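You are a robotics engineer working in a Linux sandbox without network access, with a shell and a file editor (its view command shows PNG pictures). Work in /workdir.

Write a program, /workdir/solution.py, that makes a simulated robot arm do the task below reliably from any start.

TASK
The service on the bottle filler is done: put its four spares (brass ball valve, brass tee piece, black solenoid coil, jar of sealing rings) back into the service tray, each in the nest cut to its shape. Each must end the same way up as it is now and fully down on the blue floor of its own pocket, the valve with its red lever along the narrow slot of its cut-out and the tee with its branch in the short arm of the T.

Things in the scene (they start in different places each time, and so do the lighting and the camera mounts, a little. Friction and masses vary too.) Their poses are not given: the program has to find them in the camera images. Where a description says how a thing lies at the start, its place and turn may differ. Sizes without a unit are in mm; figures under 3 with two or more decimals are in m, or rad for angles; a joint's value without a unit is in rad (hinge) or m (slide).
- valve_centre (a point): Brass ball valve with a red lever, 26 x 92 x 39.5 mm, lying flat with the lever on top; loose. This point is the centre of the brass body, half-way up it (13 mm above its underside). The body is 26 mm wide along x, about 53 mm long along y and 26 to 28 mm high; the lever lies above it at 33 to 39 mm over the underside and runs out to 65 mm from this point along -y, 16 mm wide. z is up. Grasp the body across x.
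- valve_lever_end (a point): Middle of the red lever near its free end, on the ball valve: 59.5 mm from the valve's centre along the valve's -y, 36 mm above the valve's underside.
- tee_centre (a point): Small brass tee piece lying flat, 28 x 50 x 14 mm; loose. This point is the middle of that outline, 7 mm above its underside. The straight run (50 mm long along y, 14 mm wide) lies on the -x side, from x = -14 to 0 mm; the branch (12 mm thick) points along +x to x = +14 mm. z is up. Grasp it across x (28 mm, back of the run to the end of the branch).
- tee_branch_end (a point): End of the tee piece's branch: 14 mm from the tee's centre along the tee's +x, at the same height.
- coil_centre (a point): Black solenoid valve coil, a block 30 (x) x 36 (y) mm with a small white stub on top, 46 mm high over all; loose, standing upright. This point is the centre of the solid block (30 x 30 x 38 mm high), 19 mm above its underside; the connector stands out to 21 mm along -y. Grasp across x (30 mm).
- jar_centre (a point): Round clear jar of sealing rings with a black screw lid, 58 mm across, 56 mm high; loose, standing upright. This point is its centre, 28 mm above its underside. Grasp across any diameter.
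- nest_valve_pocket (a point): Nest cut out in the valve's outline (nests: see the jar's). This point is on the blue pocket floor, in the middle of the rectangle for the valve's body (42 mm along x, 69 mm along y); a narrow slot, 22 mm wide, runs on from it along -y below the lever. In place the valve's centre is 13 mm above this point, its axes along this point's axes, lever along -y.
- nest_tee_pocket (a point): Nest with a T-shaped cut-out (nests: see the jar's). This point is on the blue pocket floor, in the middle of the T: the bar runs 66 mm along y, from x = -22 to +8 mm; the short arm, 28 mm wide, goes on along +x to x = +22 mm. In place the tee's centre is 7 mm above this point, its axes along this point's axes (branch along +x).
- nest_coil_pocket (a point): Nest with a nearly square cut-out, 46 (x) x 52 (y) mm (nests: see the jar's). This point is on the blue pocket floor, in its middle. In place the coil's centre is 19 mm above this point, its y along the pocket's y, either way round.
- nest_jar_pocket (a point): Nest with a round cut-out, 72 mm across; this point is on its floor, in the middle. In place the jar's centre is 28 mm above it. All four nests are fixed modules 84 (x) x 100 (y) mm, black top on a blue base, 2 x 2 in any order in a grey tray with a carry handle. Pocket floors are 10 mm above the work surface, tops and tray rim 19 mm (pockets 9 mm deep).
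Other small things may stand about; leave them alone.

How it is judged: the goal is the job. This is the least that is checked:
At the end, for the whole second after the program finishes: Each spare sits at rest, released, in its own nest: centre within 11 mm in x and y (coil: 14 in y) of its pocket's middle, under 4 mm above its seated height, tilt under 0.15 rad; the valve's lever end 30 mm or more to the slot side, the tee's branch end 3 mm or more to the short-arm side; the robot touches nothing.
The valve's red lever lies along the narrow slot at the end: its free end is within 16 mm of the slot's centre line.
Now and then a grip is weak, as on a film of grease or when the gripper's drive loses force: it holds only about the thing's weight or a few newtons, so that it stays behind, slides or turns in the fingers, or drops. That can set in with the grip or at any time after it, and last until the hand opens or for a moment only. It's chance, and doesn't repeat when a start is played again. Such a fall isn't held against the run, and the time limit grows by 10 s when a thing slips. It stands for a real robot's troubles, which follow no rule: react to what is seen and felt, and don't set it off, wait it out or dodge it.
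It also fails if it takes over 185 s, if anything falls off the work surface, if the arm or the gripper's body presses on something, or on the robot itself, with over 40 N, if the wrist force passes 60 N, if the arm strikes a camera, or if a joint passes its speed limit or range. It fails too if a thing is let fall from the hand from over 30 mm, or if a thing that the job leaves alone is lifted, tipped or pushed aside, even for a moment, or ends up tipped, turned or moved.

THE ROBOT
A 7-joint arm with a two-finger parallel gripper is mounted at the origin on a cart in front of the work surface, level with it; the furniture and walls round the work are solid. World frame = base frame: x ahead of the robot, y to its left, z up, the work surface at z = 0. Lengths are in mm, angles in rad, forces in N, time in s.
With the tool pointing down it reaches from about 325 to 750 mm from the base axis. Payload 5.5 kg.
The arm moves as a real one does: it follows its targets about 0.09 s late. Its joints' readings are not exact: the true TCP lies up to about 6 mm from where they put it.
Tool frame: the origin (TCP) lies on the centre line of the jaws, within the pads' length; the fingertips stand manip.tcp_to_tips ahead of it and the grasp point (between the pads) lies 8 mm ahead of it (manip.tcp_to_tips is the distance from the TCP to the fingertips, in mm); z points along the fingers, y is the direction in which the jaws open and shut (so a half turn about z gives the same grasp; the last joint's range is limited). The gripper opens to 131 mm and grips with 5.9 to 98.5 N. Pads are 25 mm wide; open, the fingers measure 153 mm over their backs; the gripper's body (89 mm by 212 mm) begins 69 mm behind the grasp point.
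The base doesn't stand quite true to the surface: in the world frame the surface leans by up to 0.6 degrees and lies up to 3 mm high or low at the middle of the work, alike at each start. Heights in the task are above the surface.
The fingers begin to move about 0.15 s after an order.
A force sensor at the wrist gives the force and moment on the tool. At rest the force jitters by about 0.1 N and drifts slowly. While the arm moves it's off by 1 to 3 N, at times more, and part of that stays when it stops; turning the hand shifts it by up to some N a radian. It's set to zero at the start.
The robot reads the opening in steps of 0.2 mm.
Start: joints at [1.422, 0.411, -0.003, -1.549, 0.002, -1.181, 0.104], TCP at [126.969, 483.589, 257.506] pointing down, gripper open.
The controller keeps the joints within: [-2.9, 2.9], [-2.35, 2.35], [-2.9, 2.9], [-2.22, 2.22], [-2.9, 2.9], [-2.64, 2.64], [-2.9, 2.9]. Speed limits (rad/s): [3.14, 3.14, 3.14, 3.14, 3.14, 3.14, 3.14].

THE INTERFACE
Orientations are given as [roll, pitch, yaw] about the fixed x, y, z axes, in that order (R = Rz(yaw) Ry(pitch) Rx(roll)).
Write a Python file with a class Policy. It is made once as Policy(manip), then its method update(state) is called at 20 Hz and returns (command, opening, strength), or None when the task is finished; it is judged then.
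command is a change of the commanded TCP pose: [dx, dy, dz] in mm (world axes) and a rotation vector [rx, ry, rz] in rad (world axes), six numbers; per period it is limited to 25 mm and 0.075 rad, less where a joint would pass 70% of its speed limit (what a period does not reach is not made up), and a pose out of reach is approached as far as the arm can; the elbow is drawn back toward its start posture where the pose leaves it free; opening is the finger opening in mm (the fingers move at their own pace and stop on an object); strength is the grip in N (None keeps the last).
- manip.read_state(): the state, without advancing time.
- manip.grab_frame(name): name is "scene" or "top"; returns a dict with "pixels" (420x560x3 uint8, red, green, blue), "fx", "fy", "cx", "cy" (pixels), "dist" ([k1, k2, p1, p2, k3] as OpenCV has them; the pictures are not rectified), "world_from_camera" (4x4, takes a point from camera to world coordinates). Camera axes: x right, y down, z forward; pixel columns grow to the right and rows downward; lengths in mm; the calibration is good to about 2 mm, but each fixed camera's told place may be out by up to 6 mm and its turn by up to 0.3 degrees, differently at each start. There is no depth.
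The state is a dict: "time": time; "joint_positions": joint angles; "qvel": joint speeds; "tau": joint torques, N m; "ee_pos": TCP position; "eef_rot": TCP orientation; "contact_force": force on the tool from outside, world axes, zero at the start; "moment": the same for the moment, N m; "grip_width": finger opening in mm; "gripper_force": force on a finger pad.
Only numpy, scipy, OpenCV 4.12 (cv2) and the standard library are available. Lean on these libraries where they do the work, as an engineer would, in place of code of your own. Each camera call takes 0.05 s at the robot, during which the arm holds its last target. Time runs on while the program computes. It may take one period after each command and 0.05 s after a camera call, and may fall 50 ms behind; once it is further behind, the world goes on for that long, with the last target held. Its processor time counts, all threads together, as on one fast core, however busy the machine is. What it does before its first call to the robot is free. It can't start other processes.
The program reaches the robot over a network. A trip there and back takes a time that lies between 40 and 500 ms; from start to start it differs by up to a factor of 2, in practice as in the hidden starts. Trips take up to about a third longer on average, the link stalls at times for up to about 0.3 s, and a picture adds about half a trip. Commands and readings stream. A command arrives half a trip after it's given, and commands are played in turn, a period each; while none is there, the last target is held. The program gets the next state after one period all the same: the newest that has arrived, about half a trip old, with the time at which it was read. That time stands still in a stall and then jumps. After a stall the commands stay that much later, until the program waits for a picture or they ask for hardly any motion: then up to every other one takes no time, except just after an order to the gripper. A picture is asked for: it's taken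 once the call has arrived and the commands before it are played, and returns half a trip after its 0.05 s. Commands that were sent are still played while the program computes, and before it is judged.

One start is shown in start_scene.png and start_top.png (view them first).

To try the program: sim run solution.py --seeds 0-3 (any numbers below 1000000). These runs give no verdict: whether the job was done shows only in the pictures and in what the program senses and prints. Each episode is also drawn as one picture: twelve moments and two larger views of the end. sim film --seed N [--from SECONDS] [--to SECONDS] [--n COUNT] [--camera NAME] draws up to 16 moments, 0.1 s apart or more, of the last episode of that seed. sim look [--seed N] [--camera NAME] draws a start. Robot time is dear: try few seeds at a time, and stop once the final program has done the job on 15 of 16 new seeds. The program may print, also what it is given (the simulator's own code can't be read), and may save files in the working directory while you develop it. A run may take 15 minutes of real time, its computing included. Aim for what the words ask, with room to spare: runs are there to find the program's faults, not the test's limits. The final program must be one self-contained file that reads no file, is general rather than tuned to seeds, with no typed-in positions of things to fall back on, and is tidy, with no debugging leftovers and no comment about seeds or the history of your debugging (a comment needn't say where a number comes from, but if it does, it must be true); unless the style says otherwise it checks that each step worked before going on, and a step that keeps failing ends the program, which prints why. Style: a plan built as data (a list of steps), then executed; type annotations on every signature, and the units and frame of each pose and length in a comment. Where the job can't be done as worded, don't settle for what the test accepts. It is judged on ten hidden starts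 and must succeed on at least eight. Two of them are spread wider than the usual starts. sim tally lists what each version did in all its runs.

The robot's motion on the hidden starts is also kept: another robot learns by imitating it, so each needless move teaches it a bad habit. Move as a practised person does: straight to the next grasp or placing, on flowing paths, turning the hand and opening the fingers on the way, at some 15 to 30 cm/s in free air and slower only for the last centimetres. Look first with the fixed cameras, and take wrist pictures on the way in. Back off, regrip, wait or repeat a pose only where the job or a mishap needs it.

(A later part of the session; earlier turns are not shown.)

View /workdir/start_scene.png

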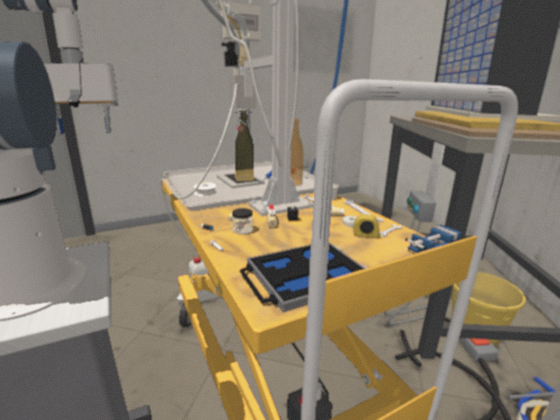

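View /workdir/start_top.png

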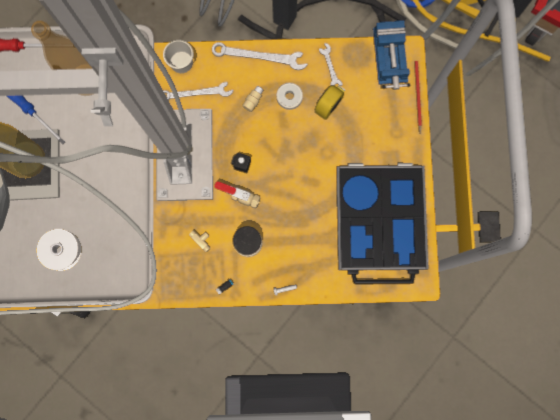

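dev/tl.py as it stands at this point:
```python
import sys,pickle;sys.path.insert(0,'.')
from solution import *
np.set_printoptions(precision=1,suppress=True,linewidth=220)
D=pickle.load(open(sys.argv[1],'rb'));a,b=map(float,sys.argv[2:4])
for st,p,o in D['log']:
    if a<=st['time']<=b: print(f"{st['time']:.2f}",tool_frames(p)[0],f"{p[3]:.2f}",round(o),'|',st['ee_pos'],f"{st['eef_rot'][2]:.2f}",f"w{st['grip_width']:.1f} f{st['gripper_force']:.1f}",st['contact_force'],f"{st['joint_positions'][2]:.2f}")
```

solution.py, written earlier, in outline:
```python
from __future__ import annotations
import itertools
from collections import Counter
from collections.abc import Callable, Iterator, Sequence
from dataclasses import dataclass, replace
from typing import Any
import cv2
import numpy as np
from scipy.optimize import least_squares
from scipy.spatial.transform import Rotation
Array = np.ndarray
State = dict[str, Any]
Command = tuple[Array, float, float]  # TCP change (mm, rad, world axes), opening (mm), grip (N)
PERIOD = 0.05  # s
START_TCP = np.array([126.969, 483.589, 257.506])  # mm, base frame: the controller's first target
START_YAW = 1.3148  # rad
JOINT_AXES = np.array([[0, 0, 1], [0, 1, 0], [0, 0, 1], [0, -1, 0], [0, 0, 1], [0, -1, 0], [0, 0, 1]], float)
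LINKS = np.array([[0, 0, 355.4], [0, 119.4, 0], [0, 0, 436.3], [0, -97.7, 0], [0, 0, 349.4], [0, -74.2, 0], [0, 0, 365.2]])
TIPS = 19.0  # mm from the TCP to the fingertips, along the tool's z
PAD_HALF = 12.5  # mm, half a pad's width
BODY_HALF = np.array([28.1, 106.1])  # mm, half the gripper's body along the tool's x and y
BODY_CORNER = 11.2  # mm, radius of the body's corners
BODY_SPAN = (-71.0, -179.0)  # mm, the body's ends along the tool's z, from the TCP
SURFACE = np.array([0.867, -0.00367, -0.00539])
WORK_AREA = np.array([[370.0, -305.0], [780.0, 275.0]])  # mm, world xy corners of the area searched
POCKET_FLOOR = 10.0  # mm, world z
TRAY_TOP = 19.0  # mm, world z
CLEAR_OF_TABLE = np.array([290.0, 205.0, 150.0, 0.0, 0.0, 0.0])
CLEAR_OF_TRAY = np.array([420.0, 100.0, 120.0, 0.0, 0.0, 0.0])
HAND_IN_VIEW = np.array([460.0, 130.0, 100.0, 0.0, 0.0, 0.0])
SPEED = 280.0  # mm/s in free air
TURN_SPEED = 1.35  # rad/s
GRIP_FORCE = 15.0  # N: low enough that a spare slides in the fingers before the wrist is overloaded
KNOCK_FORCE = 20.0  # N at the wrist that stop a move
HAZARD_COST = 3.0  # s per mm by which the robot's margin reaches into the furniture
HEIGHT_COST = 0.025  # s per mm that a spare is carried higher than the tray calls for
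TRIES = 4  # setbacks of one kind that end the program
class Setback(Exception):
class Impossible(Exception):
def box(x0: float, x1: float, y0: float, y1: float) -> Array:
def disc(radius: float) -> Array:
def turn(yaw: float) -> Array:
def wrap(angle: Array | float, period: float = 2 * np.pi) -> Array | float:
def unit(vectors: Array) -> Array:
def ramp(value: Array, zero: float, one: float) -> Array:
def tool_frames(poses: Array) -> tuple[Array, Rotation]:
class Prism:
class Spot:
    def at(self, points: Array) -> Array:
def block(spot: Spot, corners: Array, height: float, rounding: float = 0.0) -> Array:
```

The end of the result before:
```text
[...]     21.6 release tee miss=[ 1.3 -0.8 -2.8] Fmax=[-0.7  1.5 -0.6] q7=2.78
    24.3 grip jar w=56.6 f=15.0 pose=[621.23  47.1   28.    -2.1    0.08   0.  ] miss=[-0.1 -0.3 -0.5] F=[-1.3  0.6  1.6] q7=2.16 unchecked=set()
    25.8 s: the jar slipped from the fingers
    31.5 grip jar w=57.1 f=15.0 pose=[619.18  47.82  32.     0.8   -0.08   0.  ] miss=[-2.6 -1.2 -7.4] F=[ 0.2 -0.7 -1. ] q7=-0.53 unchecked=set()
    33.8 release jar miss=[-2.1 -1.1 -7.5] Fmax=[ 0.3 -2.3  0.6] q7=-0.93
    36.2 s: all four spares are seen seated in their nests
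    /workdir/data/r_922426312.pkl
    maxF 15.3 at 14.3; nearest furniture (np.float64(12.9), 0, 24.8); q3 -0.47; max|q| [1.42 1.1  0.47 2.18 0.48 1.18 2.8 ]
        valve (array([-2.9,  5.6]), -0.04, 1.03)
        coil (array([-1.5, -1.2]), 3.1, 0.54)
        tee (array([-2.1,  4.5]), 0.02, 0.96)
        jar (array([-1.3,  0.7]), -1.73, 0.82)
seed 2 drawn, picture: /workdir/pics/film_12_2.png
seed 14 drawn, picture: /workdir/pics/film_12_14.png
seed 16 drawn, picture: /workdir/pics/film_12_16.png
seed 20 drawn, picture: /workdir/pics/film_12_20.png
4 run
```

```bash
cd /workdir; cat > dev/tc.py <<'E'
import sys,pickle,glob;sys.path.insert(0,'.')
from solution import *
np.set_printoptions(precision=1,suppress=True,linewidth=220)
for fn in sys.argv[1:]:
    D=pickle.load(open(fn,'rb'));print(fn,D['error'])
    for f,st in D['fr'][1:]:
        m=measured_posture(st)
        try: e=camera_error(View(f,np.zeros(2)),m);n=firmness(body_edge(View(f,np.zeros(2)),m)[1])
        except Exception as x: e=x;n=0
        print(f"  {st['time']:.2f}",st['ee_pos'],f"{st['eef_rot'][2]:.2f} {st['eef_rot'][1]:.2f} qv {np.abs(st['qvel']).max():.2f}",e,round(n),[k for k in f if k not in('pixels','fx','fy','cx','cy','dist','world_from_camera')])
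E
python3 dev/tc.py data/r_*; python3 - <<'E'
import sys,pickle,glob;sys.path.insert(0,'/workdir')
from solution import *
T=[]
for fn in sorted(glob.glob('/workdir/data/r_*'))[-4:]:
    D=pickle.load(open(fn,'rb'));v=View(D['fr'][-1][0],D['error']);c=np.mean([n[0] for n in D['nests'].values()],0)
    T.append(cv2.resize(v.plan(c-125,(250,250),15).astype(np.uint8)[...,::-1],None,fx=2.6,fy=2.6))
cv2.imwrite('/workdir/m1.png',np.vstack([np.hstack(T[:2]),np.hstack(T[2:])]))
E
```

View /workdir/m1.png

```text
data/r_922403915.pkl [-3.7  3.6]
  3.82 [458.4  45.6 102.9] 1.31 -0.00 qv 0.01 [-3.7  3.6] 22 []
  10.86 [647.2  18.7  35.9] 1.70 -0.08 qv 0.00 the hand is hidden from the camera 0 []
  16.88 [529.6  99.2  24.6] -1.78 -0.00 qv 0.01 [-1.8  6.3] 35 []
  22.43 [670.4 -36.7  21.4] 0.31 0.00 qv 0.01 [-3.   4.3] 22 []
  26.98 [421.4  99.6 139.4] -0.17 -0.00 qv 0.01 [-2.9  6.5] 23 []
data/r_922423600.pkl [-0.  -3.5]
  3.83 [496.  103.7 102.6] 1.31 -0.00 qv 0.01 [-0.  -3.5] 22 []
  10.52 [561.1 -57.5  37.3] 0.59 -0.00 qv 0.00 the hand does not stand out against the table 0 []
  16.11 [537.1  21.1  23.4] 0.35 -0.00 qv 0.00 [ 1.7 -2.9] 21 []
  21.60 [617.4  69.3  25.5] -0.60 0.16 qv 0.03 [ 1.6 -2.5] 20 []
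  27.31 [418.8  99.3 137.5] -2.40 -0.00 qv 0.00 [ 1.  -2.6] 24 []
data/r_922424023.pkl [-1.8 -3.8]
  3.93 [488.1  -1.7 102.3] -0.95 0.00 qv 0.01 [-1.8 -3.8] 24 []
  10.26 [699.4  83.7  22.6] 1.19 -0.24 qv 0.01 the hand is hidden from the camera 0 []
  16.76 [423.7 169.9  26.9] -1.54 0.00 qv 0.00 [-1.5  0.8] 45 []
  22.18 [525.6  73.2  46. ] -2.00 0.00 qv 0.00 [-0.6 -0.4] 20 []
  26.33 [420.4 100.3 139. ] -2.00 0.00 qv 0.01 [0.1 1.5] 23 []
data/r_922424045.pkl [-2.2  9.6]
  4.90 [649.   63.6  94.3] 2.39 -0.16 qv 0.02 [-2.2  9.6] 12 []
  13.26 [687.6 -33.2  19.8] -2.16 -0.00 qv 0.02 [ 3.9 11. ] 8 []
  19.16 [546.2 -15.9  46.2] 0.15 -0.00 qv 0.00 the hand does not stand out against the table 0 []
  24.66 [432.5 105.8  37.1] -0.93 0.00 qv 0.01 [ 0.9 10.9] 33 []
  29.70 [421.2 100.3 140. ] 0.15 -0.00 qv 0.01 [ 1.6 11. ] 26 []
data/r_922426312.pkl [5.4 2.6]
  3.43 [442.3 163.2  86. ] 0.10 -0.00 qv 0.02 [5.4 2.6] 25 []
  11.89 [685.8 -64.4  35.4] -1.62 -0.00 qv 0.02 the hand is hidden from the camera 0 []
  17.86 [515.1 218.7  21.9] -0.63 -0.00 qv 0.02 [6.5 6.4] 19 []
  24.24 [620.2  45.5  44.8] -2.10 0.08 qv 0.01 the hand is hidden from the camera 0 []
  28.51 [292.7 206.1 171.6] -0.00 -0.01 qv 0.03 the hand does not stand out against the table 0 []
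  36.21 [418.5  99.7 135.9] 0.80 0.01 qv 0.01 [8.1 6.3] 24 []
```

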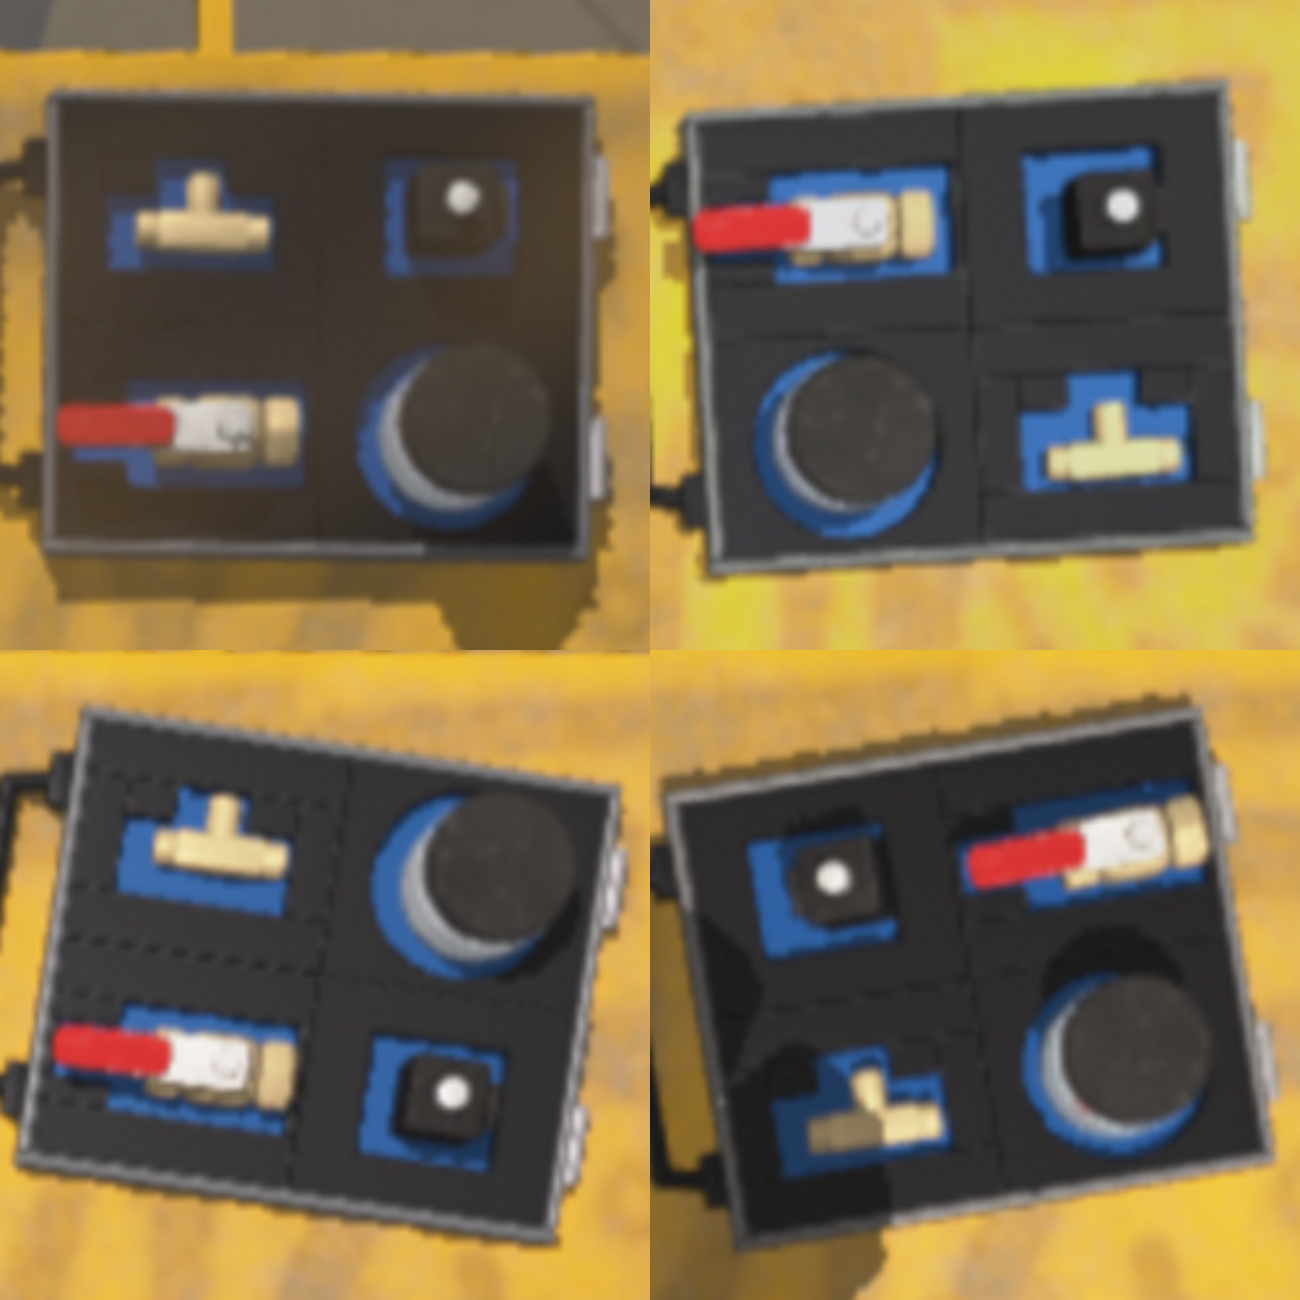

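```bash
cd /workdir; python3 dev/tl.py data/r_922423600.pkl 10.4 11.5; echo; python3 dev/tl.py data/r_922424023.pkl 6.8 7.8; echo;  python3 dev/tl.py data/r_922424023.pkl 13.2 14.3; echo; python3 dev/tl.py data/r_922426312.pkl 24.2 26.6
```

```text
10.57 [560.3 -57.5  36.5] 0.59 0 | [561.1 -57.5  37.3] 0.59 w30.2 f14.8 [1.2 0.3 0.1] -0.07
10.62 [560.3 -57.5  38.2] 0.59 0 | [561.1 -57.5  37.3] 0.59 w30.2 f14.8 [1.  0.4 1.3] -0.07
10.66 [560.3 -57.5  42. ] 0.59 0 | [561.1 -57.5  37.3] 0.59 w30.2 f14.8 [0.7 1.1 5.1] -0.07
10.70 [560.3 -57.5  48.4] 0.59 0 | [561.1 -57.5  37.3] 0.59 w30.2 f14.8 [0.  1.5 7.3] -0.07
10.78 [560.2 -57.7  56.6] 0.59 0 | [561.1 -57.5  37.3] 0.59 w30.2 f14.8 [-0.1  1.7  9.2] -0.07
10.82 [559.3 -58.4  64.8] 0.59 0 | [561.1 -57.5  37.3] 0.59 w30.2 f14.8 [-0.6  2.   9.7] -0.07
10.85 [557.  -60.2  71.3] 0.58 0 | [561.1 -57.5  37.2] 0.59 w30.2 f14.8 [-0.1  1.8  9.5] -0.07
10.93 [552.9 -63.6  75.1] 0.58 0 | [561.1 -57.5  37.2] 0.59 w30.2 f14.8 [-0.7  1.7 10.4] -0.07
10.97 [546.8 -68.8  76.9] 0.56 0 | [561.1 -57.5  37.2] 0.59 w30.2 f14.8 [-0.8  1.8 13.6] -0.07
11.01 [539.  -75.7  77.3] 0.55 0 | [561.1 -57.5  37.2] 0.59 w30.2 f14.8 [-1.6  2.8 17.3] -0.07
11.07 [530.2 -84.1  77.4] 0.53 0 | [561.1 -57.5  37.2] 0.59 w30.2 f14.8 [-2.4  2.9 19.4] -0.07
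11.12 [521.3 -93.3  77.5] 0.50 0 | [560.4 -57.4  37.4] 0.59 w30.2 f14.8 [ 3.3 -0.4 -2. ] -0.07
11.17 [ 513.1 -102.9   77.5] 0.48 0 | [557.2 -57.2  39.9] 0.59 w30.2 f14.8 [-1.   0.4 -4. ] -0.06
11.22 [ 505.9 -112.3   77.6] 0.46 0 | [556.4 -57.3  48.5] 0.59 w30.2 f14.8 [ 1.4  0.5 -1.4] -0.06
11.28 [ 500.  -121.5   77.7] 0.43 0 | [556.3 -57.9  57.9] 0.59 w30.2 f14.8 [ 0.4  0.2 -0.2] -0.06
11.31 [ 495.4 -130.5   77.8] 0.41 0 | [556.9 -58.5  64.2] 0.59 w30.2 f14.8 [ 0.5 -0.4  0.1] -0.06
11.38 [ 491.9 -139.3   77.8] 0.38 0 | [557.4 -60.5  74.2] 0.58 w30.2 f14.8 [4.4 0.4 1.6] -0.06
11.42 [ 489.7 -147.8   77.9] 0.36 0 | [552.9 -63.3  76.9] 0.58 w30.2 f14.8 [4.1 0.6 0.7] -0.07
11.47 [ 488.7 -156.1   77.9] 0.34 0 | [543.8 -69.2  77.5] 0.56 w30.2 f14.8 [ 2.2  0.9 -0.6] -0.07

6.80 [ 594.7 -186.7   54.6] -0.06 0 | [ 581.6 -166.4   81.7] -0.18 w29.9 f15.0 [-0.  -0.5 -1.9] 0.09
6.86 [ 594.7 -186.7   52.1] -0.06 0 | [ 586.8 -176.7   80.4] -0.14 w29.9 f15.0 [-0.3 -1.  -1.3] 0.11
6.89 [ 594.7 -186.7   50.2] -0.06 0 | [ 589.1 -181.4   79.2] -0.12 w29.9 f15.0 [-0.2 -0.8 -1.2] 0.12
6.96 [ 594.7 -186.7   49.1] -0.06 0 | [ 592.1 -187.5   75.9] -0.09 w29.9 f15.0 [-0.1 -0.7 -0.2] 0.13
7.00 [ 594.7 -186.7   48.2] -0.06 0 | [ 592.9 -189.2   73.4] -0.08 w29.9 f15.0 [ 0.2 -0.4 -1.4] 0.13
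7.04 [ 594.7 -186.7   48.2] -0.06 42 | [ 592.5 -189.7   70.5] -0.07 w29.9 f15.0 [-1.3  0.3 -1.7] 0.13
7.11 [ 594.7 -186.7   48.2] -0.06 42 | [ 593.1 -188.4   64.6] -0.07 w29.9 f15.0 [-1.5  1.2 -1.9] 0.13
7.15 [ 594.7 -186.7   49.2] -0.06 42 | [ 593.9 -187.9   61.1] -0.07 w29.9 f15.0 [-0.5  1.7 -2.2] 0.13
7.20 [ 594.7 -186.7   50.2] -0.06 42 | [ 594.3 -188.1   57.4] -0.07 w29.9 f15.0 [-1.4 -0.2 -1.8] 0.13
7.25 [ 594.7 -186.7   51.2] -0.06 42 | [ 594.7 -187.5   54.1] -0.07 w29.9 f15.0 [-1.4 -0.3 -2. ] 0.13
7.30 [ 594.7 -186.7   52.2] -0.06 42 | [ 595.3 -186.3   51.5] -0.06 w29.9 f15.0 [-1.   0.7 -1.8] 0.13
7.35 [ 594.7 -186.7   52.2] -0.06 42 | [ 595.6 -185.6   50.1] -0.06 w29.9 f15.0 [-5.3  2.2 15.2] 0.13
7.41 [ 594.7 -186.7   52.2] -0.06 42 | [ 596.6 -185.6   50.1] -0.06 w29.9 f15.0 [-4.   1.2 15.9] 0.13
7.46 [ 594.7 -186.7   52.2] -0.06 42 | [ 596.6 -185.6   50.1] -0.06 w29.9 f15.0 [-3.3  0.4 11. ] 0.13
7.51 [ 594.7 -186.7   52.6] -0.06 42 | [ 596.5 -185.3   49.5] -0.06 w32.5 f0.0 [-1.2  0.4  0.8] 0.13
7.55 [ 594.7 -186.7   54.2] -0.06 42 | [ 595.7 -184.8   48.7] -0.06 w38.0 f0.0 [-2.5  0.9 -1.2] 0.13
7.60 [ 594.7 -186.7   58. ] -0.06 42 | [ 596.2 -185.1   49.3] -0.06 w40.6 f0.0 [-1.1  0.5  0.4] 0.13
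7.66 [ 594.7 -186.7   64.4] -0.06 42 | [ 596.  -186.    49.9] -0.06 w41.7 f0.0 [-0.6  0.7  0.3] 0.13
7.70 [ 594.7 -186.7   72.9] -0.06 42 | [ 594.5 -186.2   49.4] -0.06 w41.9 f0.0 [-0.7  0.3 -0.9] 0.13
7.74 [ 594.8 -186.5   82.3] -0.06 42 | [ 593.6 -186.5   49.4] -0.06 w41.9 f0.0 [-1.4  0.4 -0.6] 0.13

13.22 [603.3 -93.7  42.5] -1.63 0 | [608.9 -84.8  64.2] -1.58 w49.7 f15.0 [-0.1  1.6 -1.3] -0.48
13.27 [603.3 -93.7  41.8] -1.63 0 | [608.  -88.2  62.9] -1.61 w49.7 f15.0 [-0.6  1.4 -0.6] -0.48
13.32 [603.3 -93.7  41.8] -1.63 62 | [607.3 -90.6  61.1] -1.62 w49.7 f15.0 [-0.4  0.5 -0.7] -0.48
13.37 [603.3 -93.7  41.8] -1.63 62 | [606.8 -90.7  58.5] -1.63 w49.7 f15.0 [-2.3  1.6 -0.8] -0.47
13.41 [603.3 -93.7  42.8] -1.63 62 | [608.  -90.1  56.2] -1.63 w49.7 f15.0 [ 0.   1.9 -0.8] -0.46
13.45 [603.3 -93.7  43.8] -1.63 62 | [608.7 -89.7  53.5] -1.63 w49.7 f15.0 [ 0.6  2.4 -0.2] -0.45
13.52 [603.3 -93.7  44.8] -1.63 62 | [606.9 -90.1  48.7] -1.63 w49.7 f15.0 [ 0.2  1.8 -1.6] -0.44
13.56 [603.3 -93.7  45.8] -1.63 62 | [605.6 -90.8  46.3] -1.63 w49.7 f15.0 [-0.4  1.6 -1. ] -0.44
13.62 [603.3 -93.7  45.8] -1.63 62 | [604.7 -92.   44. ] -1.63 w49.7 f15.0 [-0.4  1.6  0. ] -0.43
13.66 [603.3 -93.7  45.8] -1.63 62 | [604.5 -93.2  43.1] -1.63 w49.7 f15.0 [-0.7  2.5 11.9] -0.42
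13.71 [603.3 -93.7  45.8] -1.63 62 | [604.5 -94.4  42.4] -1.63 w49.7 f15.0 [ 0.1  1.5 11.5] -0.42
13.76 [603.3 -93.7  45.8] -1.63 62 | [604.  -94.9  41. ] -1.63 w50.6 f0.0 [2.3 0.4 1.4] -0.41
13.81 [603.3 -93.7  46.2] -1.63 62 | [602.3 -94.3  39.5] -1.63 w56.9 f4.8 [0.8 1.5 6.6] -0.40
13.86 [603.3 -93.7  47.7] -1.63 62 | [602.5 -93.6  40.5] -1.63 w60.1 f0.0 [-0.3  2.7 -0.4] -0.40
13.91 [603.3 -93.7  51.2] -1.63 62 | [602.5 -93.5  41.6] -1.63 w61.4 f0.0 [ 0.3  1.7 -0.6] -0.39
13.95 [603.3 -93.7  57.1] -1.63 62 | [602.6 -93.5  42.9] -1.63 w61.8 f0.0 [-0.4  1.4 -0.7] -0.39
14.02 [603.3 -93.7  65. ] -1.63 62 | [603.4 -93.8  45. ] -1.63 w61.8 f0.0 [ 0.5  1.9 -0.1] -0.38
14.07 [603.3 -93.7  74. ] -1.63 62 | [603.1 -93.8  45.5] -1.63 w62.1 f0.0 [-0.1  1.2 -0.2] -0.37
14.11 [603.1 -93.6  83.1] -1.63 62 | [602.8 -93.8  45.5] -1.63 w62.1 f0.0 [-0.3  1.6 -0.1] -0.37
14.17 [602.2 -93.2  91. ] -1.63 62 | [602.8 -93.7  45.4] -1.63 w62.1 f0.0 [ 0.1  1.8 -0.5] -0.36
14.22 [600.  -92.1  96.9] -1.63 42 | [602.7 -93.7  45.6] -1.63 w62.1 f0.0 [-0.4  1.9 -0.6] -0.36
14.25 [595.8 -89.9 100.4] -1.63 42 | [602.7 -93.7  46.1] -1.63 w62.1 f0.0 [-0.4  1.7 -0.8] -0.35

24.32 [620.5  45.8  45.6] -2.10 0 | [620.3  45.5  44.8] -2.10 w56.6 f15.0 [-1.3  0.6  1.6] -0.01
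24.38 [620.5  45.8  47.3] -2.10 0 | [620.3  45.5  44.8] -2.10 w56.6 f15.0 [-0.5  0.4  0.7] -0.01
24.43 [620.5  45.8  51.1] -2.10 0 | [620.3  45.5  44.8] -2.10 w56.6 f15.0 [-0.9  0.4  0.8] -0.01
24.48 [620.5  45.8  57.6] -2.10 0 | [620.4  45.5  44.8] -2.10 w56.9 f8.3 [-0.6  0.2  0.4] -0.01
24.52 [620.5  45.8  65.8] -2.10 0 | [620.3  45.5  44.8] -2.10 w56.9 f4.8 [-0.8  0.4  0.4] -0.01
24.57 [620.4  45.6  74. ] -2.10 0 | [620.3  45.5  44.8] -2.10 w56.9 f4.3 [-0.5  0.2  0.4] -0.01
24.62 [620.3  44.7  80.4] -2.10 0 | [620.2  45.5  44.8] -2.10 w56.9 f4.3 [-0.3  0.3  0.7] -0.01
24.68 [619.9  42.4  84.3] -2.10 0 | [620.1  45.5  44.7] -2.10 w56.9 f4.3 [-0.7 -0.2  0.8] -0.01
24.73 [619.2  38.   85.9] -2.10 0 | [620.1  45.7  44.4] -2.10 w56.9 f4.3 [-0.5 -0.   0.5] -0.00
24.77 [618.   31.2  86.4] -2.10 0 | [619.9  46.   44. ] -2.10 w56.9 f4.3 [-0.4  0.5  0.7] -0.00
24.82 [616.5  22.   86.4] -2.10 0 | [619.6  46.1  43.9] -2.10 w56.9 f4.3 [-1.   0.4 -1. ] -0.00
24.88 [614.6  10.8  86.5] -2.10 0 | [619.4  46.1  45.7] -2.10 w56.9 f4.3 [-0.1  0.5 -1.8] 0.00
24.93 [612.5  -1.8  86.6] -2.10 0 | [618.5  45.9  50.5] -2.10 w56.6 f4.3 [-0.5  1.1 -2.2] 0.00
24.96 [610.3 -15.2  86.6] -2.10 0 | [617.6  45.7  55. ] -2.10 w55.8 f5.8 [-0.4  1.4 -2.1] 0.00
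25.02 [608.1 -28.7  86.7] -2.10 0 | [616.8  45.3  64.8] -2.10 w55.8 f4.2 [-1.9  1.5 -1.3] 0.01
25.07 [606.7 -36.9  86.8] -2.10 0 | [618.8  45.   75.2] -2.10 w47.7 f0.0 [-0.6  0.4  0.5] 0.01
25.12 [606.  -40.9  86.8] -2.10 0 | [620.3  44.3  82.2] -2.10 w24.1 f0.0 [-0.3  1.6  1.2] 0.01
25.18 [605.8 -42.3  86.8] -2.10 0 | [620.7  42.2  86.4] -2.10 w8.5 f0.0 [-0.6  1.8  0.7] 0.01
25.22 [605.8 -42.3  86.8] -2.10 72 | [621.   38.9  88. ] -2.10 w3.5 f0.0 [-1.1  2.3  0.3] 0.01
25.27 [605.8 -42.3  86.8] -2.10 72 | [621.   32.3  88.8] -2.10 w1.3 f0.0 [1.  2.1 0.3] 0.01
25.32 [605.8 -42.3  86.8] -2.10 72 | [617.6  20.5  87.8] -2.10 w0.4 f0.0 [-1.3  1.4 -1.2] 0.02
25.38 [605.8 -42.3  87.8] -2.10 72 | [614.1   8.1  86.9] -2.10 w0.4 f0.0 [-2.1  1.4 -0.7] 0.02
25.43 [605.8 -42.3  88.8] -2.10 72 | [611.6  -5.5  86.8] -2.10 w0.4 f0.0 [-0.7  1.  -0.4] 0.02
25.47 [605.8 -42.3  89.8] -2.10 72 | [610.  -17.1  87. ] -2.11 w0.4 f0.0 [-1.3  0.7 -0.2] 0.02
25.52 [605.8 -42.3  90.8] -2.10 72 | [607.9 -31.1  87.3] -2.11 w0.4 f0.0 [-1.4 -1.1  0.1] 0.02
25.57 [605.8 -42.3  90.8] -2.10 72 | [606.  -43.3  87.6] -2.12 w0.4 f0.0 [-1.4 -3.3  0.4] 0.02
25.62 [605.8 -42.3  90.8] -2.10 72 | [605.5 -47.2  87.6] -2.12 w0.4 f0.0 [-1.3 -2.   0.2] 0.02
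25.68 [605.8 -42.3  90.8] -2.10 72 | [605.6 -46.1  87.3] -2.11 w0.4 f0.0 [-0.7 -0.7  0.1] 0.02
25.73 [605.8 -42.3  90.8] -2.10 72 | [605.9 -43.1  87. ] -2.11 w0.4 f0.0 [-1.1  1.3  0.2] 0.03
25.77 [605.8 -42.3  91.2] -2.10 72 | [606.  -41.7  86.8] -2.10 w5.6 f0.0 [-0.6  1.4 -0.1] 0.03
25.82 [605.8 -42.3  92.8] -2.10 72 | [605.8 -42.3  86.9] -2.10 w15.0 f0.0 [-1.2  0.  -0.3] 0.03
25.88 [605.8 -42.3  96.6] -2.10 72 | [606.1 -42.6  87.8] -2.10 w26.0 f0.0 [-0.9 -0.5 -0.3] 0.03
25.92 [605.7 -42.2 102.7] -2.10 72 | [606.8 -42.   88.8] -2.10 w35.4 f0.0 [-0.1  0.  -0.4] 0.03
25.98 [605.  -41.7 109.7] -2.10 72 | [607.3 -41.2  90.2] -2.10 w49.0 f0.0 [-0.4  0.2 -0.1] 0.03
26.02 [603.3 -40.3 115.9] -2.09 72 | [607.2 -41.1  91. ] -2.10 w58.8 f0.0 [-0.9  0.2  0.6] 0.04
26.07 [600.2 -37.9 120.2] -2.07 72 | [607.1 -40.7  91.5] -2.10 w68.4 f0.0 [-0.7  0.   0.4] 0.04
26.12 [595.3 -34.  122.6] -2.03 72 | [606.8 -40.3  91.3] -2.10 w70.7 f0.0 [-0.7  0.2  0.2] 0.04
26.18 [588.6 -28.8 123.9] -1.99 72 | [606.4 -40.5  90.9] -2.10 w72.0 f0.0 [-0.9  0.2 -0.3] 0.04
26.21 [580.5 -22.4 125.1] -1.93 72 | [606.2 -40.8  90.8] -2.10 w72.3 f0.0 [-0.7  0.2  0. ] 0.04
26.27 [571.4 -15.3 126.5] -1.87 72 | [605.7 -41.3  91. ] -2.10 w72.5 f0.0 [-1.1  0.2 -0.9] 0.04
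26.32 [561.8  -7.7 127.9] -1.81 72 | [604.8 -41.5  92.6] -2.10 w72.5 f0.0 [-0.9  0.5 -0.8] 0.04
26.38 [551.9   0.1 129.3] -1.74 72 | [603.2 -41.7  95.7] -2.10 w72.5 f0.0 [-0.6  0.3 -1.4] 0.04
26.43 [542.1   7.8 130.8] -1.68 72 | [601.5 -41.7 100.8] -2.10 w72.5 f0.0 [-1.4  0.4 -1.4] 0.05
26.48 [532.3  15.5 132.2] -1.61 72 | [601.2 -41.4 108. ] -2.10 w72.5 f0.0 [-0.2 -0.1 -0.6] 0.05
26.52 [522.5  23.2 133.7] -1.54 72 | [601.7 -40.6 115.7] -2.08 w72.5 f0.0 [-1.4 -0.1  0.3] 0.05
26.57 [512.7  31.  135.1] -1.48 72 | [602.3 -39.1 122.4] -2.06 w72.5 f0.0 [2.2 0.1 0.9] 0.05
```

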